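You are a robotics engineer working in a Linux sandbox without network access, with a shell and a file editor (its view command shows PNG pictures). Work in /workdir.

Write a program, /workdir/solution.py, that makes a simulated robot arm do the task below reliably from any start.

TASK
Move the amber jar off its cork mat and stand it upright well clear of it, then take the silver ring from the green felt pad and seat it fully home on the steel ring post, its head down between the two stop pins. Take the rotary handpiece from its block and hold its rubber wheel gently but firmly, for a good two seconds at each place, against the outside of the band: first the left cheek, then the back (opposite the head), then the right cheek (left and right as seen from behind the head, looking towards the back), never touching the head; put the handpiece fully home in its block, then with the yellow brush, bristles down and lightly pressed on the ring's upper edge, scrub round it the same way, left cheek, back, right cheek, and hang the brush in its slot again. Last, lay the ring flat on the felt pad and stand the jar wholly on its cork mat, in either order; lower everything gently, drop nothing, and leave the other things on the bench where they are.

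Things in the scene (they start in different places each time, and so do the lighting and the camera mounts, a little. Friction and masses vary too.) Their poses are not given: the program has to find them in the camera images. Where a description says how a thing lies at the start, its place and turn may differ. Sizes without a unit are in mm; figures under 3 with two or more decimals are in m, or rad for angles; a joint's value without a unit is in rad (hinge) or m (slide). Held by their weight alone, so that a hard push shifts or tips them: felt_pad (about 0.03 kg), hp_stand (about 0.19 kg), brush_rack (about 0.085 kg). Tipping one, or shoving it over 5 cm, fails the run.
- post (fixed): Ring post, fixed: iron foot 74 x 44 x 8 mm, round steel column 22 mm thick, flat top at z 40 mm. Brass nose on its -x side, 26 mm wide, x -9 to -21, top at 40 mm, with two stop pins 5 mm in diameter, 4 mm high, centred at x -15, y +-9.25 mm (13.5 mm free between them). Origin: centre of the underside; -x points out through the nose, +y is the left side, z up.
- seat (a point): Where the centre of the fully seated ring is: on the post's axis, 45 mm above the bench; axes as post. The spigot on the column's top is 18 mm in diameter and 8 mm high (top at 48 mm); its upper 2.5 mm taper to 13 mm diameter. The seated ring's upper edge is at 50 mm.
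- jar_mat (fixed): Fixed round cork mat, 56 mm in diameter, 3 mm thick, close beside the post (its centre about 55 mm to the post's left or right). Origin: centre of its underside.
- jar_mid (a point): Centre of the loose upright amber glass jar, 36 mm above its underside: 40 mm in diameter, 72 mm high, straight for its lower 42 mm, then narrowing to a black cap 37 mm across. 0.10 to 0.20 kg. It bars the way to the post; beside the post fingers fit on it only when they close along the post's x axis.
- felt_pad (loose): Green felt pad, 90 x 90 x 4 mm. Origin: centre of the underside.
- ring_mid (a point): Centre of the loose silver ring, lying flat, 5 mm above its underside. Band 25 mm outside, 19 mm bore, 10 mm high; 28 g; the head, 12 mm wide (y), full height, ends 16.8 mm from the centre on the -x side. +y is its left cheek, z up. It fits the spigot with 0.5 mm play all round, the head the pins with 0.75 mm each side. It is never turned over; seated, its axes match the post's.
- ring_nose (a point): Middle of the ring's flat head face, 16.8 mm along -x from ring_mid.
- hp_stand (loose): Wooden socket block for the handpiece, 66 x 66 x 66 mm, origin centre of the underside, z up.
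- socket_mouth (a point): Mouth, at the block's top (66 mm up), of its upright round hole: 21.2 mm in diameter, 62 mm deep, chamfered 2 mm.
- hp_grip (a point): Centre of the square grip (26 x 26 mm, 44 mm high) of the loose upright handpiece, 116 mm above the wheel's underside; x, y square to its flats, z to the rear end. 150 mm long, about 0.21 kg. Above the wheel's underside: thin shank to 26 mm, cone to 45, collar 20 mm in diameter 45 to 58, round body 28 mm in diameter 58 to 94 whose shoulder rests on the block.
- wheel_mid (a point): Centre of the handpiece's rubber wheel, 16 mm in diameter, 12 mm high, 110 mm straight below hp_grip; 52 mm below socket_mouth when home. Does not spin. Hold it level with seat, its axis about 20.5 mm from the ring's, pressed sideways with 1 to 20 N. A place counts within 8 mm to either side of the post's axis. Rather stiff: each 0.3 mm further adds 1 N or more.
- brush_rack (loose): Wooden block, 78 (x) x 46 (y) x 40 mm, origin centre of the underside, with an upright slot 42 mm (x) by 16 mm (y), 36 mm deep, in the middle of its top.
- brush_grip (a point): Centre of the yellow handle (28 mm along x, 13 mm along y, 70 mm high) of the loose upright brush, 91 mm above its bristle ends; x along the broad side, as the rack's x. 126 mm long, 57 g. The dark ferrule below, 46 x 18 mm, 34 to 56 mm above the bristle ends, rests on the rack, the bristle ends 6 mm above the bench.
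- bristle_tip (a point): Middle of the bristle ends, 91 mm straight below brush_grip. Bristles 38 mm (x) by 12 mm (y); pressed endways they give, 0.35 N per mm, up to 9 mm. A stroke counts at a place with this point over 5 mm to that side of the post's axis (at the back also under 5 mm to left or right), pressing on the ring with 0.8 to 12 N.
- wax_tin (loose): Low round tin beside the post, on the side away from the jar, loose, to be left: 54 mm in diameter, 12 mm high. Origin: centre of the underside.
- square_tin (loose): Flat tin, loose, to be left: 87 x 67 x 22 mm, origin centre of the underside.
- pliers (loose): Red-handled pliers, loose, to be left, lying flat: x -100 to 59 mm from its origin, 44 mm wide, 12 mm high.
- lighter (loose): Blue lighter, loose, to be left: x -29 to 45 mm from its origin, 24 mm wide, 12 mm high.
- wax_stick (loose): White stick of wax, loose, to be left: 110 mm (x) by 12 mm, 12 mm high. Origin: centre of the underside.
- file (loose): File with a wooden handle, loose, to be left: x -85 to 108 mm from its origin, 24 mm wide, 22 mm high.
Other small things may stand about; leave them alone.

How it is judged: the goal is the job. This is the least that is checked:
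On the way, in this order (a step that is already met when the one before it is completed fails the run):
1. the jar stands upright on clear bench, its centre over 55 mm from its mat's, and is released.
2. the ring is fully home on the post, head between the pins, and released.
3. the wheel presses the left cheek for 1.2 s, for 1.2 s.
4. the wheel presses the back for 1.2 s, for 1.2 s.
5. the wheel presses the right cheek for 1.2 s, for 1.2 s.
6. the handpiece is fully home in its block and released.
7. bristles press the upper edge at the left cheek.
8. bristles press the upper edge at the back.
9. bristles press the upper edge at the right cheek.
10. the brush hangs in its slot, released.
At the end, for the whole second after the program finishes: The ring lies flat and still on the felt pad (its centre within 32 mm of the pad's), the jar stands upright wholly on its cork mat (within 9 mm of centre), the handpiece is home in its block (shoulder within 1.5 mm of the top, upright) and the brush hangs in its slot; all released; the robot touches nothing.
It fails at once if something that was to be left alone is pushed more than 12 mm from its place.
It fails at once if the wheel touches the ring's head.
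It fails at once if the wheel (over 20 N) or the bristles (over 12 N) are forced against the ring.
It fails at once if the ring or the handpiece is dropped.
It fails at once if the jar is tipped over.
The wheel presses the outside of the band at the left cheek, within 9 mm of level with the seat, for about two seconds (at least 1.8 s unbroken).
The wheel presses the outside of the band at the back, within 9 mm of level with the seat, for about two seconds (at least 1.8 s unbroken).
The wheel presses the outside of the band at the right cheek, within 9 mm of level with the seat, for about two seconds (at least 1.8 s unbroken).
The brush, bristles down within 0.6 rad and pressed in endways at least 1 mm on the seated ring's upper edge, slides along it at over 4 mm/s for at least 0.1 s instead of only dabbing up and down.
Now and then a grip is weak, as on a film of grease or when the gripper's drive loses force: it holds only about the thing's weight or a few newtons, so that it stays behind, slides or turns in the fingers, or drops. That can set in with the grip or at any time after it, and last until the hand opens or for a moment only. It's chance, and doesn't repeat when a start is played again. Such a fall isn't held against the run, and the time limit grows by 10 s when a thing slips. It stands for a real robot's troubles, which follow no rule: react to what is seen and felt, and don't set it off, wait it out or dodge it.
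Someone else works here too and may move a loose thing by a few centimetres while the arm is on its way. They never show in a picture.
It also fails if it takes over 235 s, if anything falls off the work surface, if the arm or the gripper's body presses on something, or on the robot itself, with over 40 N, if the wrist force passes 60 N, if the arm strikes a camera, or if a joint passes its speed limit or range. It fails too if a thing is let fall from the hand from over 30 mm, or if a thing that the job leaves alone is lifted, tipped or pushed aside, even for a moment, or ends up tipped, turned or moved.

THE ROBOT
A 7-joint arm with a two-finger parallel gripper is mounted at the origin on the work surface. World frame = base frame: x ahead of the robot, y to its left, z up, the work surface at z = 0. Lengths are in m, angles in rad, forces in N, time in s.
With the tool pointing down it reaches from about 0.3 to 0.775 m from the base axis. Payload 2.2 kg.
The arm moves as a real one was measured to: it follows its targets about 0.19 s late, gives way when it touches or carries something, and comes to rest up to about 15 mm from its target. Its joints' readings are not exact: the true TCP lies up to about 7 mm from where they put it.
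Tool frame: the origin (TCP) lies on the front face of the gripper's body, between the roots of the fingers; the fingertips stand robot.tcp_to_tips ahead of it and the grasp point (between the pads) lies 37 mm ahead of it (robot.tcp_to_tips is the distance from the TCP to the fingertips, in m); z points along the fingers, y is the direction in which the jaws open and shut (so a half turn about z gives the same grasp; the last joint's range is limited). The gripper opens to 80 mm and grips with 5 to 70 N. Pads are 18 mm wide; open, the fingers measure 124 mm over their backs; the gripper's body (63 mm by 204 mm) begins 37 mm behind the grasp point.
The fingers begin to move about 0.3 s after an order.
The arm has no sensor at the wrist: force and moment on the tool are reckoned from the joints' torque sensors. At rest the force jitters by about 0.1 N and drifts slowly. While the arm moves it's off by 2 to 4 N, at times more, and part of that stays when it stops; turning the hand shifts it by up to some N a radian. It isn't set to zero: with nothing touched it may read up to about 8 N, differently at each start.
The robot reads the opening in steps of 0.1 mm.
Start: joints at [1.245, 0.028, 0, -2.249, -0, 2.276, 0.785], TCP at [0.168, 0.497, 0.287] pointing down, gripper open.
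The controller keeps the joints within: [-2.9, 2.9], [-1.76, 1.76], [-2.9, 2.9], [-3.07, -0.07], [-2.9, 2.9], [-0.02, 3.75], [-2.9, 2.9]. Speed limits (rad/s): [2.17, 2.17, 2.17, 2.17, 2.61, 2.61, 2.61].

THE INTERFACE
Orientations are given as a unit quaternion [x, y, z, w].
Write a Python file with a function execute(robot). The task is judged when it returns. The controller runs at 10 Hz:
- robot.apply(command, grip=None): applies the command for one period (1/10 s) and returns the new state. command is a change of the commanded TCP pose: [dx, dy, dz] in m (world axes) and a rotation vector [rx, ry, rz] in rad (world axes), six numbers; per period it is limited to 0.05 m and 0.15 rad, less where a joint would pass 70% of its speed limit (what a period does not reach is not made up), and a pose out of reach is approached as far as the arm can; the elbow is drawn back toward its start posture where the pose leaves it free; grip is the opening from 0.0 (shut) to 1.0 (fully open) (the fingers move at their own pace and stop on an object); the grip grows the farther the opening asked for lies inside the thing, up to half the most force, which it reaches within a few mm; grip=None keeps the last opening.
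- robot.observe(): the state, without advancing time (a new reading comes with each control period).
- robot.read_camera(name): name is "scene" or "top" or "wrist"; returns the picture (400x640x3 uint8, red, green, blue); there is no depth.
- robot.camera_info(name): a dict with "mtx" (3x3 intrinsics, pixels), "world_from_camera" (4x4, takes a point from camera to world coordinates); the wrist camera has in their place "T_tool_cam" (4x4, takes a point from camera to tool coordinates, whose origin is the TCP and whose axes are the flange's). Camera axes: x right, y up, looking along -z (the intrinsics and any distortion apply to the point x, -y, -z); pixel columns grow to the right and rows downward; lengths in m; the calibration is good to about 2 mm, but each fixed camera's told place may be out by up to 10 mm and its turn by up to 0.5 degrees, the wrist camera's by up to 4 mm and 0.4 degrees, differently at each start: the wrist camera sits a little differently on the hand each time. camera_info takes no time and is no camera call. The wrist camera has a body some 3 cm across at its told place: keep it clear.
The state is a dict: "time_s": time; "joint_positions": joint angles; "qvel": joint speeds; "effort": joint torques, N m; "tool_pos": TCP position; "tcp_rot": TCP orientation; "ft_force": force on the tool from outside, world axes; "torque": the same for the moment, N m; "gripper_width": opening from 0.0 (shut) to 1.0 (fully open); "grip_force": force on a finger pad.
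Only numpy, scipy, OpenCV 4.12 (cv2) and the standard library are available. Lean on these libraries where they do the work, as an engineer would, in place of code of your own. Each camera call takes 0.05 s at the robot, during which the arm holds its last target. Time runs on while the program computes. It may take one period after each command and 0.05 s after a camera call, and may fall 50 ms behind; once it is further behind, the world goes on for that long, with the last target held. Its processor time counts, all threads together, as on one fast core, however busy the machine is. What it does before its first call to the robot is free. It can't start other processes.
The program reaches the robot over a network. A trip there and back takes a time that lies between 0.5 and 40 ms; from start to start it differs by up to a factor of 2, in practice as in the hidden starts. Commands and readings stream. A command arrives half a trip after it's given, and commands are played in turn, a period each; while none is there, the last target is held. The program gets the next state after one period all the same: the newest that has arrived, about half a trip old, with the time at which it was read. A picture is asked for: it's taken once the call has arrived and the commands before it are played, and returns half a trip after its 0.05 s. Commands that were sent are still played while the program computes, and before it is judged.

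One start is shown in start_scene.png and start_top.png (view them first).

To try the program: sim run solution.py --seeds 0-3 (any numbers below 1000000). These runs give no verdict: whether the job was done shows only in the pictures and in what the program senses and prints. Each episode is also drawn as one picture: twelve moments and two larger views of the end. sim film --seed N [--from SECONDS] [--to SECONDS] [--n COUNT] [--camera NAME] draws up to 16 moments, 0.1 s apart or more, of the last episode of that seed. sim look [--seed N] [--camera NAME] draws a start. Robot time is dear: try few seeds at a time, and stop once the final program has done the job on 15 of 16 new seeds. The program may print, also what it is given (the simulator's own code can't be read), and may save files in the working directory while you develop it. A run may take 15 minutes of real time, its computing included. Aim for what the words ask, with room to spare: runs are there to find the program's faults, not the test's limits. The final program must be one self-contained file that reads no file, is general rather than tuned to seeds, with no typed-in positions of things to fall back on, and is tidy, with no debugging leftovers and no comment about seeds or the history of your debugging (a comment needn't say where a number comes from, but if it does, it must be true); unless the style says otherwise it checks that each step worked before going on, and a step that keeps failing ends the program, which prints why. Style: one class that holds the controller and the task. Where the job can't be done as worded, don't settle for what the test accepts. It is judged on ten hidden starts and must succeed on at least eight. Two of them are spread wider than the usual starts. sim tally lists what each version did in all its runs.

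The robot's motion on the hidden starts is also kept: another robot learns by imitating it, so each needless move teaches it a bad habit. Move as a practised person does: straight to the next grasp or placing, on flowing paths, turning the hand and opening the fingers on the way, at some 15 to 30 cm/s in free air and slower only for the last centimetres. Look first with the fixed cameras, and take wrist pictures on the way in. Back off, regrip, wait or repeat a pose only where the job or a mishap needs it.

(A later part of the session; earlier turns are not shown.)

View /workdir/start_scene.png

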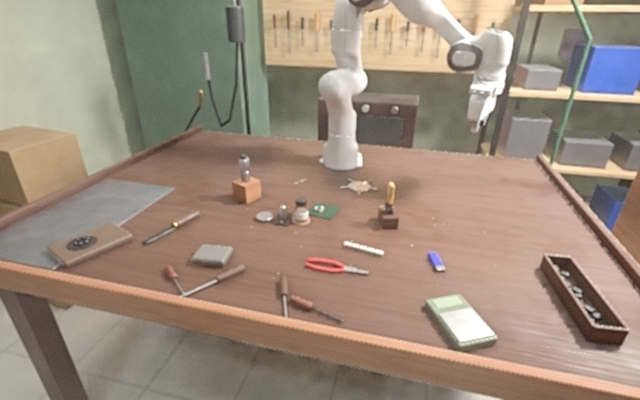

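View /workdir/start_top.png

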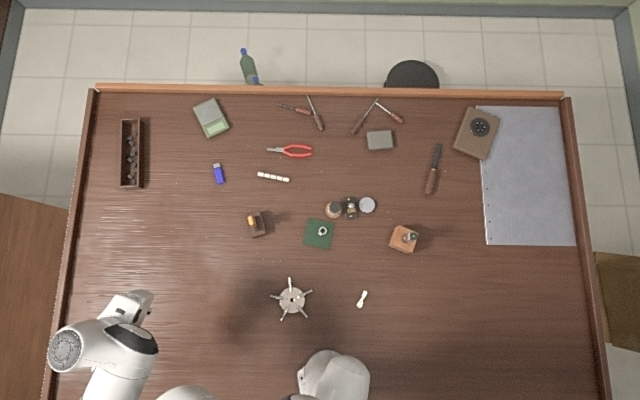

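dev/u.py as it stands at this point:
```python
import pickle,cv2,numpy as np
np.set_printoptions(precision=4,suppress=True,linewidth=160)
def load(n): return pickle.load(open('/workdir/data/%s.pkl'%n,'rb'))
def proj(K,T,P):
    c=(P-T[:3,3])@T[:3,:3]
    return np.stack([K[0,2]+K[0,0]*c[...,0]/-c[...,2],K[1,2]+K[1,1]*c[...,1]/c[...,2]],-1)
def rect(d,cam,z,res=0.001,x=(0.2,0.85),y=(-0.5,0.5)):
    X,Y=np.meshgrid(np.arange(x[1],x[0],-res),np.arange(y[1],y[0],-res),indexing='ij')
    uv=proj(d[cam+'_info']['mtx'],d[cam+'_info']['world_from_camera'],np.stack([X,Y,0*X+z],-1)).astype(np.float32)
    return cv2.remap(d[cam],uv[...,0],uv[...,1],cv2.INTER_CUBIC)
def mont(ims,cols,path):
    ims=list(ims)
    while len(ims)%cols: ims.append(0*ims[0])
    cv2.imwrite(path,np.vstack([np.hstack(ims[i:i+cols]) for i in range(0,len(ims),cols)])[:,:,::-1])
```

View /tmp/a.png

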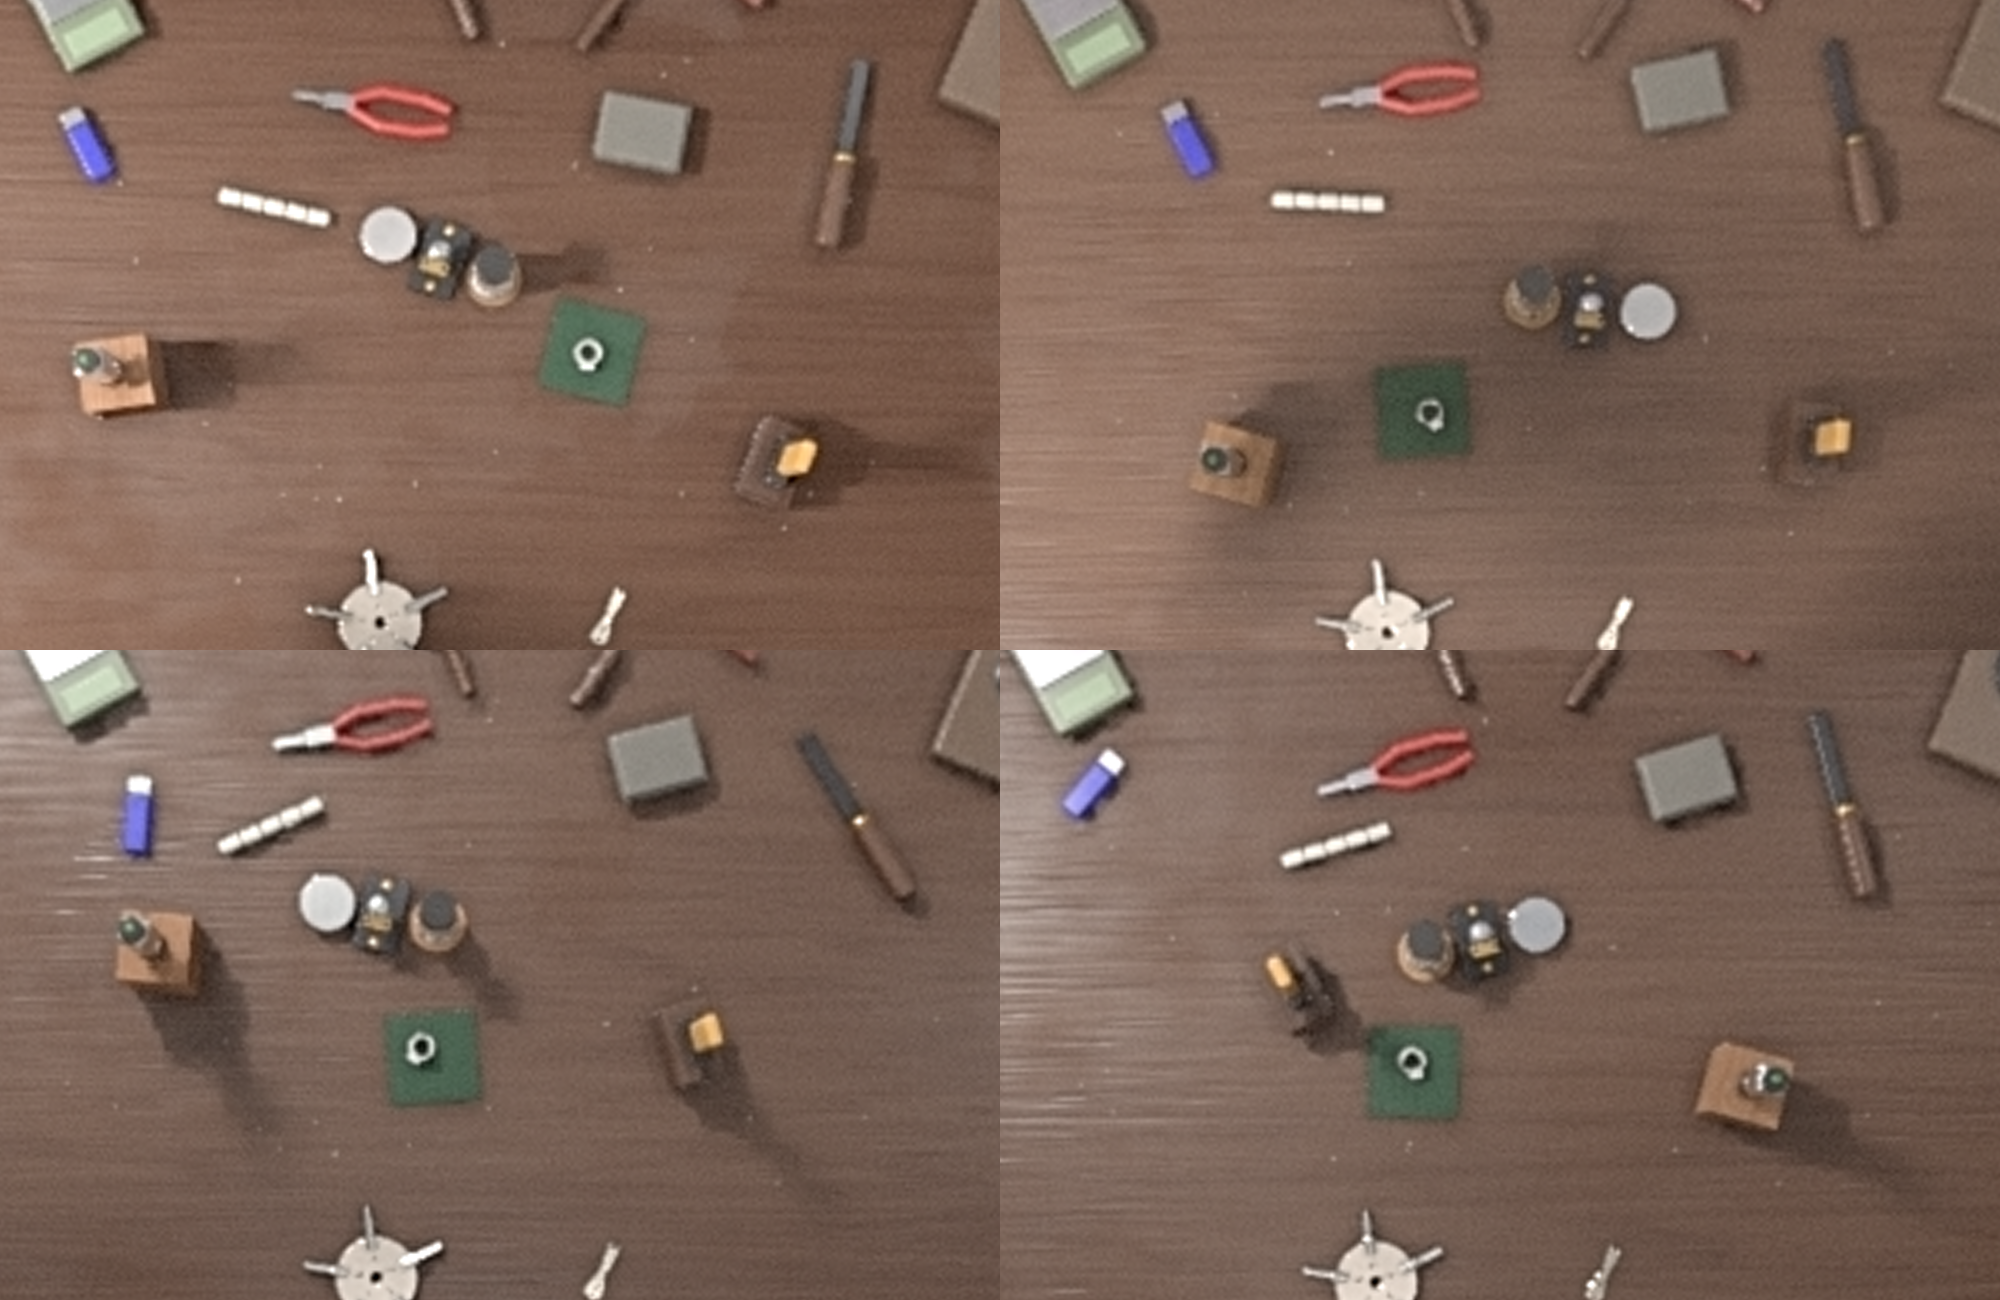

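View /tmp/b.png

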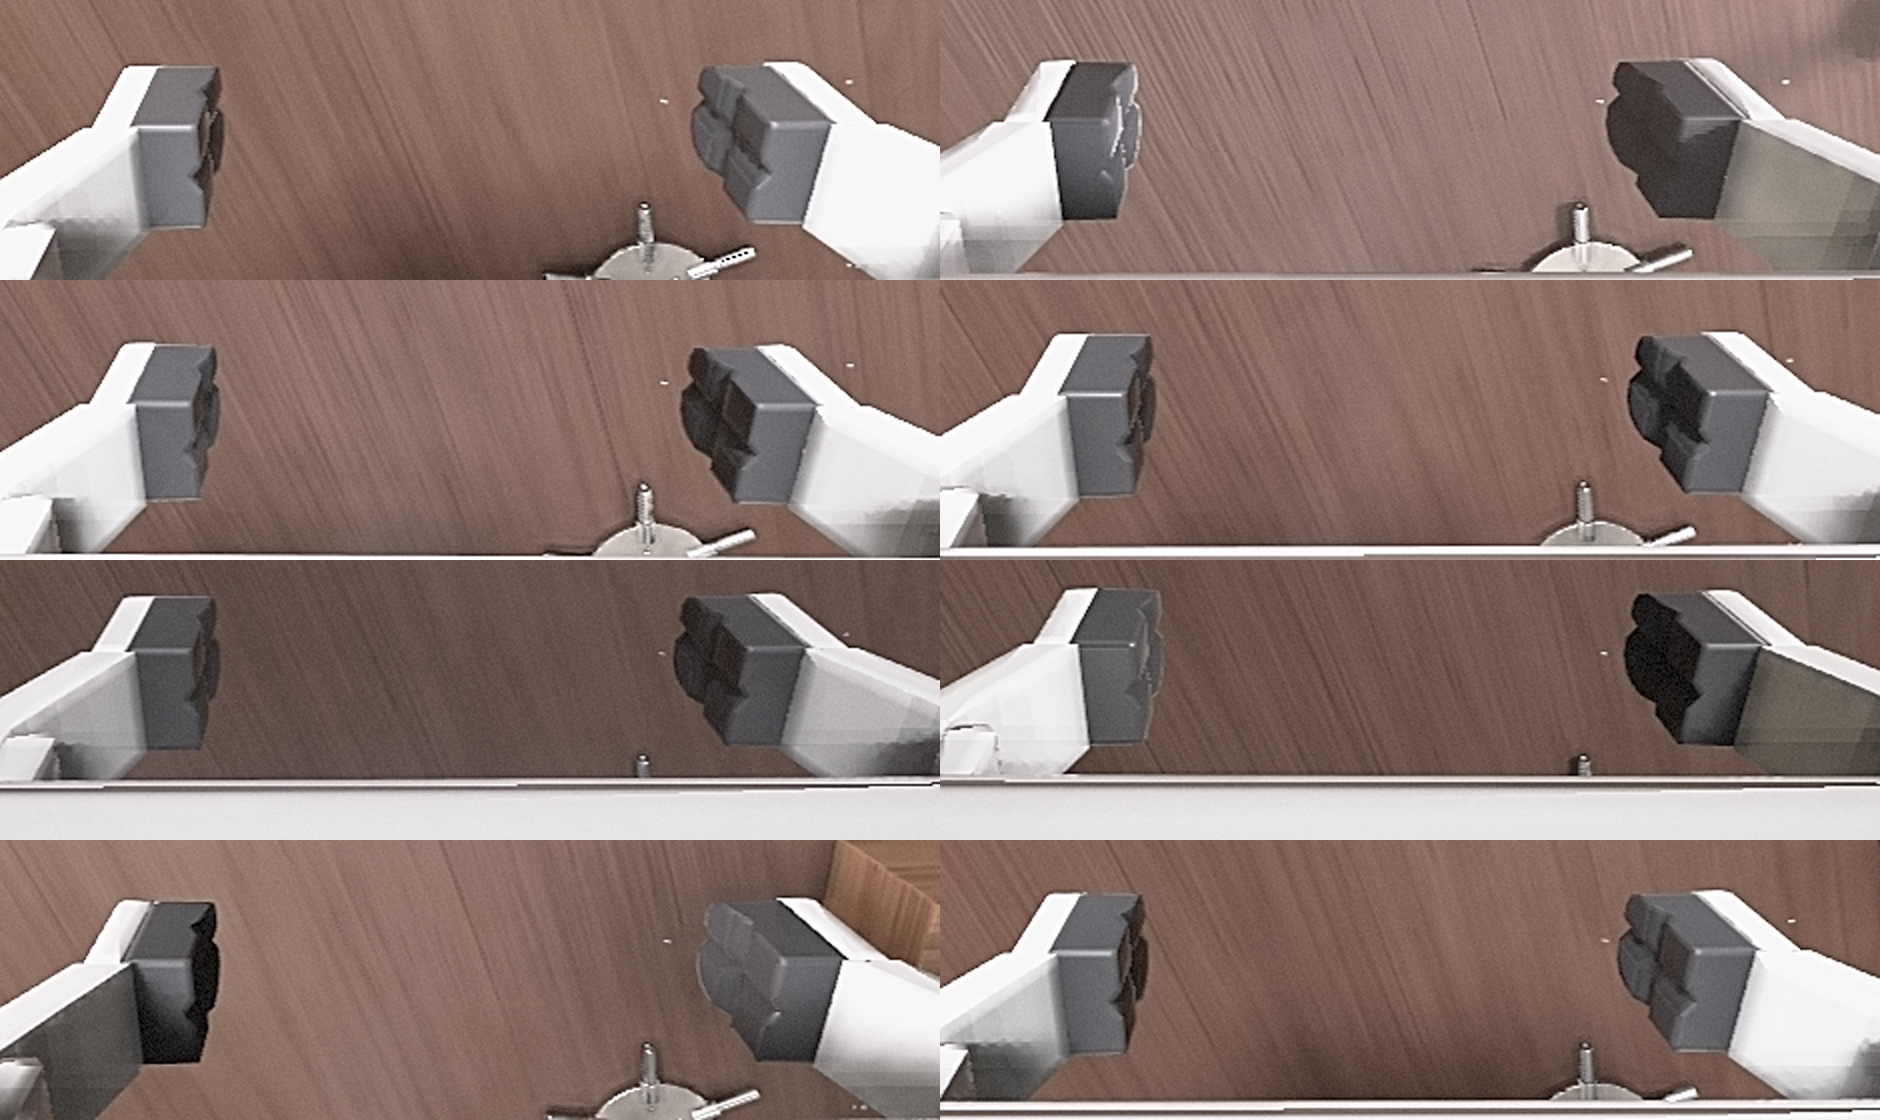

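```bash
cd /workdir; cat > dev/probe1.py <<'E'
import numpy as np, cv2, pickle
from scipy.spatial.transform import Rotation as R
def down(y): return R.from_euler('z',y)*R.from_euler('x',np.pi)
def execute(robot):
    s=robot.observe(); cp=s['tool_pos'].copy(); cr=R.from_quat(s['tcp_rot']); log=[]; pics=[]
    def step(p,r,g=None):
        nonlocal cp,cr,s
        s=robot.apply(np.r_[p-cp,(r*cr.inv()).as_rotvec()],g); cp=p.copy(); cr=r; log.append((cp,cr.as_quat(),s))
    def go(p,yaw,g=None,hold=6,v=.2):
        p=np.array(p); p0=cp.copy(); r0=cr; rv=(down(yaw)*r0.inv()).as_rotvec()
        n=int(max(np.linalg.norm(p-p0)/v,np.linalg.norm(rv)/.8,.6)*10)
        for i in range(1,n+1):
            u=i/n; u=u*u*(3-2*u); step(p0+(p-p0)*u,R.from_rotvec(rv*u)*r0,g)
        for i in range(hold): step(cp,cr)
    def pic(n):
        im=robot.read_camera('wrist'); pics.append((n,im,robot.observe()))
    go([.473,.365,.27],0); pic('hp')
    go([.473,.365,.22],0); pic('hp')
    go([.592,.061,.22],-.3); pic('post')
    go([.592,.061,.15],-.3); pic('post')
    go([.592,.061,.12],-.3,.33,hold=10); pic('post')
    for ax in range(3):
        for sg in (1,-1):
            for i in range(20):
                d=np.zeros(3); d[ax]=sg*.0007; step(cp+d,cr)
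            for i in range(4): step(cp,cr)
    go([.572,.006,.2],1.27,1); pic('jar')
    go([.572,.006,.15],1.27); pic('jar')
    go([.497,-.088,.16],0); pic('ring')
    go([.497,-.088,.09],0,.6); pic('ring')
    go([.497,-.088,.24],0,hold=0)
    go([.39,-.27,.25],-.4); pic('brush')
    go([.39,-.27,.2],-.4); pic('brush')
    pickle.dump((log,pics),open('/workdir/data/p1.pkl','wb'))
E
sim run dev/probe1.py --seeds 0; cd dev; python3 - <<'E'
from u import *
from scipy.spatial.transform import Rotation as R
log,pics=load('p1')
mont([p[1] for p in pics],3,'/tmp/a.png')
np.set_printoptions(precision=2)
for i,(cp,cq,s) in enumerate(log[:260]):
    if i%2==0: print(i,round(s['time_s'],2),cp*1e3,(s['tool_pos']-cp)*1e3,np.degrees((R.from_quat(s['tcp_rot'])*R.from_quat(cq).inv()).as_rotvec()),s['ft_force'],round(s['gripper_width'],2))
E
```

View /tmp/a.png

```text
seed 0: ran (35.54 s)
  peaks (forces smoothed over 0.04 s; joint_speed as a share of its limit): {'wrist_N': 1.94, 'joint_speed': 0.48}
seed 0 drawn, picture: /workdir/pics/film_19_0.png
1 run
0 0.08 [171.07 494.74 286.2 ] [-3.43  1.47  0.18] [-0.   0.   0.8] [ 2.22  2.73 -4.69] 1.0
2 0.28 [195.82 484.1  284.88] [-25.68  11.13   1.37] [-0.03  0.01  5.94] [ 0.94  2.   -4.88] 1.0
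4 0.48 [238.46 465.78 282.59] [-46.73  20.43   2.47] [-0.2   0.06 10.9 ] [ 1.12  3.58 -6.72] 1.0
6 0.68 [291.84 442.84 279.72] [-57.16  23.54   4.32] [-0.36  0.11 14.03] [ 1.59  4.06 -5.75] 1.0
8 0.88 [348.8  418.37 276.67] [-62.65  19.6    4.57] [-0.63  0.22 15.37] [ 3.44  1.48 -4.94] 1.0
10 1.08 [402.18 395.43 273.8 ] [-61.43  15.16   5.27] [-0.75  0.   14.93] [ 4.86  0.75 -5.32] 1.0
12 1.28 [444.82 377.11 271.51] [-51.98  10.26   4.8 ] [-0.53 -0.25 12.51] [ 5.76 -0.53 -3.94] 1.0
14 1.48 [469.57 366.47 270.18] [-33.51   3.22   2.48] [-0.3  -0.64  8.2 ] [ 6.82 -1.7  -5.57] 1.0
16 1.68 [473. 365. 270.] [-9.83 -4.68 -0.83] [-0.17 -1.01  2.89] [ 7.51 -1.35 -5.75] 1.0
18 1.88 [473. 365. 270.] [-1.93 -5.97 -2.53] [-0.29 -1.11  1.07] [ 7.97 -2.17 -6.11] 1.0
20 2.08 [473. 365. 270.] [-2.85 -3.49 -2.21] [-0.15 -1.02  0.78] [ 8.07 -2.11 -6.53] 1.0
22 2.37 [473.  365.  266.3] [-2.97 -2.92  1.3 ] [ 0.06 -0.85  0.63] [ 7.72 -1.84 -7.23] 1.0
24 2.57 [473. 365. 245.] [-3.05 -3.16 20.67] [ 0.04 -0.64  0.59] [ 8.35 -1.96 -5.76] 1.0
26 2.77 [473.  365.  223.7] [-3.64 -3.57 27.54] [-0.64  0.16  0.6 ] [ 7.59 -2.07 -5.18] 1.0
28 2.97 [473. 365. 220.] [-2.55 -3.04  8.33] [-1.09  0.38  0.64] [ 8.11 -1.98 -4.77] 1.0
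30 3.17 [473. 365. 220.] [-2.13 -2.65 -1.94] [-1.2   0.55  0.62] [ 8.76 -2.52 -6.35] 1.0
32 3.37 [473. 365. 220.] [-2.   -2.44 -2.14] [-1.02  0.61  0.54] [ 8.47 -2.99 -5.12] 1.0
34 3.65 [474.34 361.59 220.  ] [-3.43  1.21 -2.4 ] [-0.83  0.74  0.64] [ 8.03 -2.59 -5.41] 1.0
36 3.85 [483.98 336.95 220.  ] [-11.11  23.29  -2.46] [-0.78  0.78  1.7 ] [ 6.83 -2.23 -5.31] 1.0
38 4.05 [500.6  294.49 220.  ] [-16.8   48.25  -4.13] [-0.78  0.85  2.15] [ 6.24  0.05 -5.68] 1.0
40 4.25 [521.4  241.35 220.  ] [-18.69  61.03  -6.25] [-0.9   0.91  2.47] [ 8.46 -2.35 -5.05] 1.0
42 4.45 [543.6  184.65 220.  ] [-18.62  62.21  -5.47] [-1.1   0.85  2.72] [ 7.74 -2.97 -6.09] 1.0
44 4.65 [564.4  131.51 220.  ] [-18.16  56.37  -4.09] [-1.35  0.79  2.69] [ 6.73 -3.66 -5.92] 1.0
46 4.85 [581.02  89.05 220.  ] [-18.61  43.71  -3.33] [-1.33  0.81  2.16] [ 7.38 -4.53 -5.92] 1.0
48 5.05 [590.66  64.41 220.  ] [-17.07  24.65  -0.48] [-1.03  0.52  1.14] [ 7.43 -4.55 -5.16] 1.0
50 5.25 [592.  61. 220.] [-9.94  2.36  1.8 ] [-0.91  0.09 -0.13] [ 6.49 -5.84 -4.83] 1.0
52 5.45 [592.  61. 220.] [-7.05 -3.13  0.8 ] [-0.94  0.06 -0.5 ] [ 6.84 -4.56 -4.99] 1.0
54 5.65 [592.  61. 220.] [-6.99  0.19  0.06] [-0.73  0.12 -0.22] [ 6.65 -4.9  -5.41] 1.0
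56 5.94 [592.    61.   214.81] [-6.72  0.53  5.03] [-0.4   0.16 -0.25] [ 7.35 -5.38 -5.72] 1.0
58 6.14 [592.  61. 185.] [-7.17  0.37 31.55] [-0.31  0.44 -0.28] [ 7.36 -4.63 -4.67] 1.0
60 6.34 [592.    61.   155.19] [-5.67  0.54 39.74] [-0.52  0.56 -0.22] [ 8.03 -3.73 -4.3 ] 1.0
62 6.54 [592.  61. 150.] [-5.4   0.24 11.09] [-0.89  0.85 -0.12] [ 7.05 -4.77 -5.35] 1.0
64 6.74 [592.  61. 150.] [-6.23  0.   -3.56] [-0.92  1.09 -0.11] [ 7.05 -3.41 -5.55] 1.0
66 6.94 [592.  61. 150.] [-5.21  0.17 -2.95] [-0.7   0.97 -0.17] [ 6.57 -3.3  -5.16] 1.0
68 7.22 [592.    61.   147.78] [-4.93  0.42 -0.71] [-0.43  0.97 -0.23] [ 6.44 -3.29 -5.34] 1.0
70 7.42 [592.  61. 135.] [-4.78  0.66 11.95] [-0.29  0.93 -0.25] [ 6.5  -3.71 -5.56] 1.0
72 7.62 [592.    61.   122.22] [-4.56  0.87 18.69] [-0.16  0.8  -0.27] [ 8.02 -3.2  -5.17] 0.85
74 7.83 [592.  61. 120.] [-5.54  0.62  6.78] [-0.17  0.91 -0.28] [ 7.96 -3.97 -5.4 ] 0.6
76 8.03 [592.  61. 120.] [-6.31  0.61 -0.  ] [-0.13  1.01 -0.27] [ 8.06 -4.35 -4.93] 0.36
78 8.22 [592.  61. 120.] [-6.13  0.58 -0.04] [-0.08  0.97 -0.18] [ 8.11 -4.23 -4.4 ] 0.33
80 8.43 [592.  61. 120.] [-6.1   0.45 -0.12] [-0.07  0.96 -0.06] [ 7.96 -4.27 -4.44] 0.33
82 8.62 [592.  61. 120.] [-6.09  0.35 -0.19] [-0.05  0.97  0.05] [ 8.01 -4.33 -4.5 ] 0.33
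84 8.91 [592.7  61.  120. ] [-6.78  0.23 -0.28] [-0.03  0.97  0.18] [ 7.92 -4.19 -4.36] 0.33
86 9.11 [594.1  61.  120. ] [-7.86  0.2  -0.06] [-0.02  0.94  0.22] [ 7.42 -4.53 -4.72] 0.33
88 9.31 [595.5  61.  120. ] [-8.23  0.24  0.73] [-0.01  0.81  0.23] [ 7.31 -4.66 -4.38] 0.33
90 9.51 [596.9  61.  120. ] [-8.54  0.2   1.58] [0.   0.68 0.24] [ 7.53 -4.53 -5.42] 0.33
92 9.71 [598.3  61.  120. ] [-8.83  0.18  2.28] [0.02 0.56 0.24] [ 6.93 -5.26 -5.36] 0.33
94 9.91 [599.7  61.  120. ] [-8.88  0.2   2.36] [0.02 0.46 0.24] [ 6.88 -5.59 -4.51] 0.33
96 10.11 [601.1  61.  120. ] [-8.8   0.23  2.15] [0.02 0.38 0.24] [ 6.4  -5.21 -4.1 ] 0.33
98 10.31 [602.5  61.  120. ] [-8.67  0.25  2.02] [0.03 0.28 0.25] [ 6.98 -5.76 -4.51] 0.33
100 10.51 [603.9  61.  120. ] [-8.54  0.28  1.93] [0.03 0.19 0.25] [ 6.8  -4.86 -4.45] 0.33
102 10.71 [605.3  61.  120. ] [-8.42  0.31  1.83] [0.04 0.09 0.25] [ 6.89 -5.12 -4.31] 0.33
104 10.91 [606.  61. 120.] [-7.59  0.34  1.73] [ 0.04 -0.01  0.25] [ 6.91 -4.69 -4.05] 0.33
106 11.11 [606.  61. 120.] [-6.59  0.34  1.54] [ 0.05 -0.06  0.25] [ 6.49 -4.81 -4.69] 0.33
108 11.31 [605.3  61.  120. ] [-5.73  0.36  1.41] [ 0.05 -0.06  0.25] [ 6.34 -4.85 -4.91] 0.33
110 11.51 [603.9  61.  120. ] [-4.34  0.42  1.4 ] [ 0.04 -0.06  0.25] [ 6.41 -4.87 -4.88] 0.33
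112 11.71 [602.5  61.  120. ] [-2.96  0.54  1.38] [ 0.04 -0.06  0.25] [ 6.48 -4.84 -4.68] 0.33
114 11.91 [601.1  61.  120. ] [-1.58  0.66  1.37] [ 0.04 -0.06  0.25] [ 6.63 -4.95 -4.74] 0.33
116 12.11 [599.7  61.  120. ] [-0.19  0.78  1.36] [ 0.04 -0.06  0.24] [ 6.87 -4.98 -4.91] 0.33
118 12.31 [598.3  61.  120. ] [0.9  0.85 1.1 ] [ 0.04 -0.02  0.24] [ 6.7  -4.61 -4.82] 0.33
120 12.51 [596.9  61.  120. ] [1.31 0.86 0.28] [0.02 0.11 0.23] [ 7.52 -4.38 -4.63] 0.33
122 12.71 [595.5  61.  120. ] [ 1.66  0.87 -0.6 ] [0.   0.24 0.23] [ 7.93 -4.26 -4.6 ] 0.33
124 12.91 [594.1  61.  120. ] [ 2.04  0.89 -1.45] [-0.01  0.37  0.23] [ 8.21 -4.39 -4.55] 0.33
126 13.11 [592.7  61.  120. ] [ 2.41  0.9  -2.29] [-0.03  0.5   0.22] [ 8.72 -4.37 -4.42] 0.33
128 13.31 [592.  61. 120.] [ 2.08  0.91 -3.13] [-0.04  0.64  0.22] [ 8.28 -5.05 -4.66] 0.33
130 13.51 [592.  61. 120.] [ 1.45  0.93 -3.65] [-0.05  0.71  0.22] [ 7.47 -4.61 -4.39] 0.33
132 13.71 [592.   61.7 120. ] [ 1.43  0.22 -3.67] [-0.05  0.72  0.22] [ 7.54 -4.7  -4.37] 0.33
134 13.91 [592.   63.1 120. ] [ 1.38 -0.72 -3.68] [-0.04  0.72  0.21] [ 7.23 -4.49 -4.15] 0.33
136 14.11 [592.   64.5 120. ] [ 1.23 -0.85 -3.7 ] [-0.02  0.73  0.21] [ 6.77 -4.4  -4.39] 0.33
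138 14.31 [592.   65.9 120. ] [ 1.1  -1.05 -3.71] [0.01 0.73 0.2 ] [ 6.6  -4.66 -4.5 ] 0.33
140 14.51 [592.   67.3 120. ] [ 0.97 -1.32 -3.72] [0.04 0.74 0.19] [ 6.72 -5.06 -4.34] 0.33
142 14.71 [592.   68.7 120. ] [ 0.84 -1.59 -3.74] [0.07 0.74 0.18] [ 6.64 -5.28 -5.09] 0.33
144 14.91 [592.   70.1 120. ] [ 0.71 -1.85 -3.75] [0.09 0.74 0.17] [ 6.86 -5.54 -5.2 ] 0.33
146 15.11 [592.   71.5 120. ] [ 0.57 -2.13 -3.75] [0.12 0.75 0.16] [ 6.74 -5.53 -5.01] 0.33
148 15.31 [592.   72.9 120. ] [ 0.44 -2.42 -3.76] [0.15 0.75 0.15] [ 6.74 -5.97 -4.88] 0.33
150 15.51 [592.   74.3 120. ] [ 0.3  -2.7  -3.77] [0.18 0.76 0.14] [ 6.33 -6.09 -5.21] 0.33
152 15.71 [592.  75. 120.] [ 0.16 -2.3  -3.77] [0.21 0.76 0.13] [ 7.46 -5.7  -5.15] 0.33
154 15.91 [592.  75. 120.] [ 0.08 -1.64 -3.78] [0.23 0.77 0.12] [ 6.89 -5.45 -5.43] 0.33
156 16.11 [592.   74.3 120. ] [ 0.08 -0.92 -3.78] [0.23 0.77 0.12] [ 7.01 -5.6  -5.62] 0.33
158 16.31 [592.   72.9 120. ] [ 0.08  0.47 -3.78] [0.23 0.77 0.12] [ 6.97 -5.71 -5.42] 0.33
160 16.51 [592.   71.5 120. ] [ 0.08  1.87 -3.78] [0.23 0.77 0.12] [ 6.99 -5.49 -5.53] 0.33
162 16.71 [592.   70.1 120. ] [ 0.08  3.28 -3.78] [0.23 0.77 0.12] [ 7.12 -5.45 -5.37] 0.33
164 16.91 [592.   68.7 120. ] [ 0.1   4.51 -3.78] [0.23 0.77 0.1 ] [ 7.23 -5.61 -5.35] 0.33
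166 17.11 [592.   67.3 120. ] [ 0.24  4.78 -3.78] [ 0.23  0.77 -0.  ] [ 7.11 -5.03 -4.78] 0.33
168 17.31 [592.   65.9 120. ] [ 0.41  4.75 -3.78] [ 0.23  0.77 -0.14] [ 6.77 -4.92 -5.35] 0.33
170 17.51 [592.   64.5 120. ] [ 0.56  4.86 -3.78] [ 0.22  0.76 -0.25] [ 6.82 -6.06 -5.81] 0.33
172 17.71 [592.   63.1 120. ] [ 0.71  5.   -3.78] [ 0.21  0.76 -0.35] [ 6.15 -5.38 -6.41] 0.33
174 17.91 [592.   61.7 120. ] [ 0.86  5.11 -3.78] [ 0.2   0.76 -0.46] [ 6.23 -4.65 -6.57] 0.33
176 18.11 [592.  61. 120.] [ 1.    4.51 -3.78] [ 0.19  0.76 -0.56] [ 6.93 -4.43 -5.83] 0.33
178 18.31 [592.  61. 120.] [ 1.1   3.64 -3.78] [ 0.18  0.76 -0.63] [ 6.78 -4.86 -5.91] 0.33
180 18.51 [592.   61.  120.7] [ 1.1   3.6  -4.48] [ 0.17  0.76 -0.62] [ 6.78 -4.74 -5.89] 0.33
182 18.71 [592.   61.  122.1] [ 1.1   3.6  -5.88] [ 0.17  0.76 -0.62] [ 6.85 -4.75 -5.97] 0.33
184 18.91 [592.   61.  123.5] [ 1.16  3.6  -7.11] [ 0.17  0.74 -0.61] [ 7.24 -5.14 -6.15] 0.33
186 19.11 [592.   61.  124.9] [ 1.57  3.65 -7.39] [ 0.18  0.63 -0.61] [ 7.49 -5.32 -6.14] 0.33
188 19.31 [592.   61.  126.3] [ 2.09  3.71 -7.32] [ 0.19  0.49 -0.61] [ 7.01 -4.89 -6.73] 0.33
190 19.51 [592.   61.  127.7] [ 2.56  3.76 -7.39] [ 0.21  0.37 -0.6 ] [ 7.16 -5.08 -6.78] 0.33
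192 19.71 [592.   61.  129.1] [ 3.01  3.81 -7.52] [ 0.22  0.25 -0.6 ] [ 7.36 -4.51 -5.9 ] 0.33
194 19.91 [592.   61.  130.5] [ 3.33  3.85 -7.66] [ 0.23  0.13 -0.59] [ 7.47 -4.58 -5.97] 0.33
196 20.11 [592.   61.  131.9] [ 3.51  3.87 -7.76] [ 0.24  0.03 -0.59] [ 7.51 -4.21 -5.69] 0.33
198 20.31 [592.   61.  133.3] [ 3.66  3.89 -7.84] [ 0.25 -0.07 -0.59] [ 7.27 -4.24 -5.94] 0.33
200 20.51 [592.  61. 134.] [ 3.81  3.91 -7.23] [ 0.26 -0.18 -0.58] [ 8.1  -4.69 -6.26] 0.33
202 20.71 [592.  61. 134.] [ 3.83  3.91 -6.33] [ 0.27 -0.24 -0.58] [ 8.37 -4.43 -6.42] 0.33
204 20.91 [592.   61.  133.3] [ 3.71  3.89 -5.62] [ 0.27 -0.24 -0.58] [ 8.21 -4.53 -6.22] 0.33
206 21.11 [592.   61.  131.9] [ 3.42  3.86 -4.46] [ 0.26 -0.2  -0.58] [ 8.25 -4.68 -5.92] 0.33
208 21.31 [592.   61.  130.5] [ 2.83  3.79 -3.56] [ 0.25 -0.12 -0.58] [ 7.9  -4.22 -5.59] 0.33
210 21.51 [592.   61.  129.1] [ 2.23  3.72 -2.67] [ 0.24 -0.05 -0.58] [ 8.19 -3.72 -5.37] 0.33
212 21.71 [592.   61.  127.7] [ 1.65  3.66 -1.76] [ 0.23  0.03 -0.58] [ 8.39 -3.83 -5.75] 0.33
214 21.91 [592.   61.  126.3] [ 1.07  3.59 -0.85] [ 0.22  0.1  -0.57] [ 8.63 -3.83 -5.04] 0.33
216 22.11 [592.   61.  124.9] [0.49 3.52 0.07] [ 0.21  0.18 -0.57] [ 8.4  -3.73 -5.16] 0.33
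218 22.31 [592.   61.  123.5] [-0.08  3.46  0.98] [ 0.2   0.25 -0.57] [ 8.36 -3.62 -5.16] 0.33
220 22.51 [592.   61.  122.1] [-0.65  3.38  1.91] [ 0.19  0.32 -0.57] [ 8.5  -3.27 -5.04] 0.33
222 22.71 [592.   61.  120.7] [-1.22  3.31  2.83] [ 0.19  0.4  -0.57] [ 8.81 -3.73 -5.36] 0.33
224 22.91 [592.  61. 120.] [-1.72  3.24  2.96] [ 0.18  0.47 -0.57] [ 8.52 -3.3  -5.07] 0.33
226 23.11 [592.  61. 120.] [-2.    3.2   2.21] [ 0.17  0.55 -0.57] [ 8.49 -4.31 -4.76] 0.33
228 23.31 [591.84  60.56 120.64] [-1.88  3.62  1.45] [ 0.16  0.56 -1.3 ] [ 8.38 -3.97 -4.89] 0.33
230 23.51 [590.66  57.32 125.35] [-0.64  6.32 -3.26] [-0.02  0.54 -5.87] [ 8.07 -3.53 -4.62] 0.33
232 23.71 [588.57  51.58 133.7 ] [  1.81   8.66 -11.6 ] [ -0.27   0.49 -10.6 ] [ 6.74 -4.54 -5.16] 0.49
234 23.91 [585.86  44.1  144.58] [  6.12  10.89 -18.84] [ -0.17   0.16 -14.15] [ 7.15 -1.82 -6.73] 0.73
236 24.11 [582.79  35.67 156.85] [  9.62  11.56 -21.3 ] [  0.12  -0.47 -16.32] [ 7.53 -1.03 -6.06] 0.97
238 24.31 [579.65  27.04 169.39] [ 10.43  11.35 -21.13] [  0.32  -0.61 -17.05] [ 6.77 -0.88 -5.51] 1.0
240 24.51 [576.72  18.99 181.11] [ 10.36  10.69 -19.37] [  0.47  -0.62 -16.33] [ 4.73  2.81 -5.68] 1.0
242 24.71 [574.29  12.29 190.86] [  9.73   9.26 -16.78] [  0.59  -0.62 -14.16] [ 3.2   3.04 -5.55] 1.0
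244 24.91 [572.62   7.7  197.53] [  8.65   6.97 -13.2 ] [  0.62  -0.63 -10.53] [ 2.4   3.54 -5.17] 1.0
246 25.11 [572.   6. 200.] [ 7.13  3.76 -8.48] [ 0.5  -0.67 -5.4 ] [ 2.84  3.69 -6.2 ] 1.0
248 25.31 [572.   6. 200.] [ 5.85  2.36 -5.34] [ 0.37 -0.7  -1.77] [ 1.78  3.95 -5.78] 1.0
250 25.51 [572.   6. 200.] [ 5.25  2.37 -5.42] [ 0.35 -0.66 -0.95] [ 2.06  3.49 -5.47] 1.0
252 25.71 [572.   6. 200.] [ 5.05  2.06 -5.64] [ 0.34 -0.63 -0.74] [ 1.82  3.61 -5.03] 1.0
254 25.99 [572.     6.   187.04] [4.8  0.98 6.84] [ 0.17 -0.58 -0.65] [ 1.79  3.58 -3.99] 1.0
256 26.19 [572.     6.   162.96] [ 0.52  0.64 25.81] [-0.04  0.09 -0.62] [ 1.56  2.82 -3.71] 1.0
258 26.39 [572.   6. 150.] [-3.    0.83 21.26] [-0.01  0.61 -0.6 ] [ 0.78  2.58 -4.27] 1.0
```

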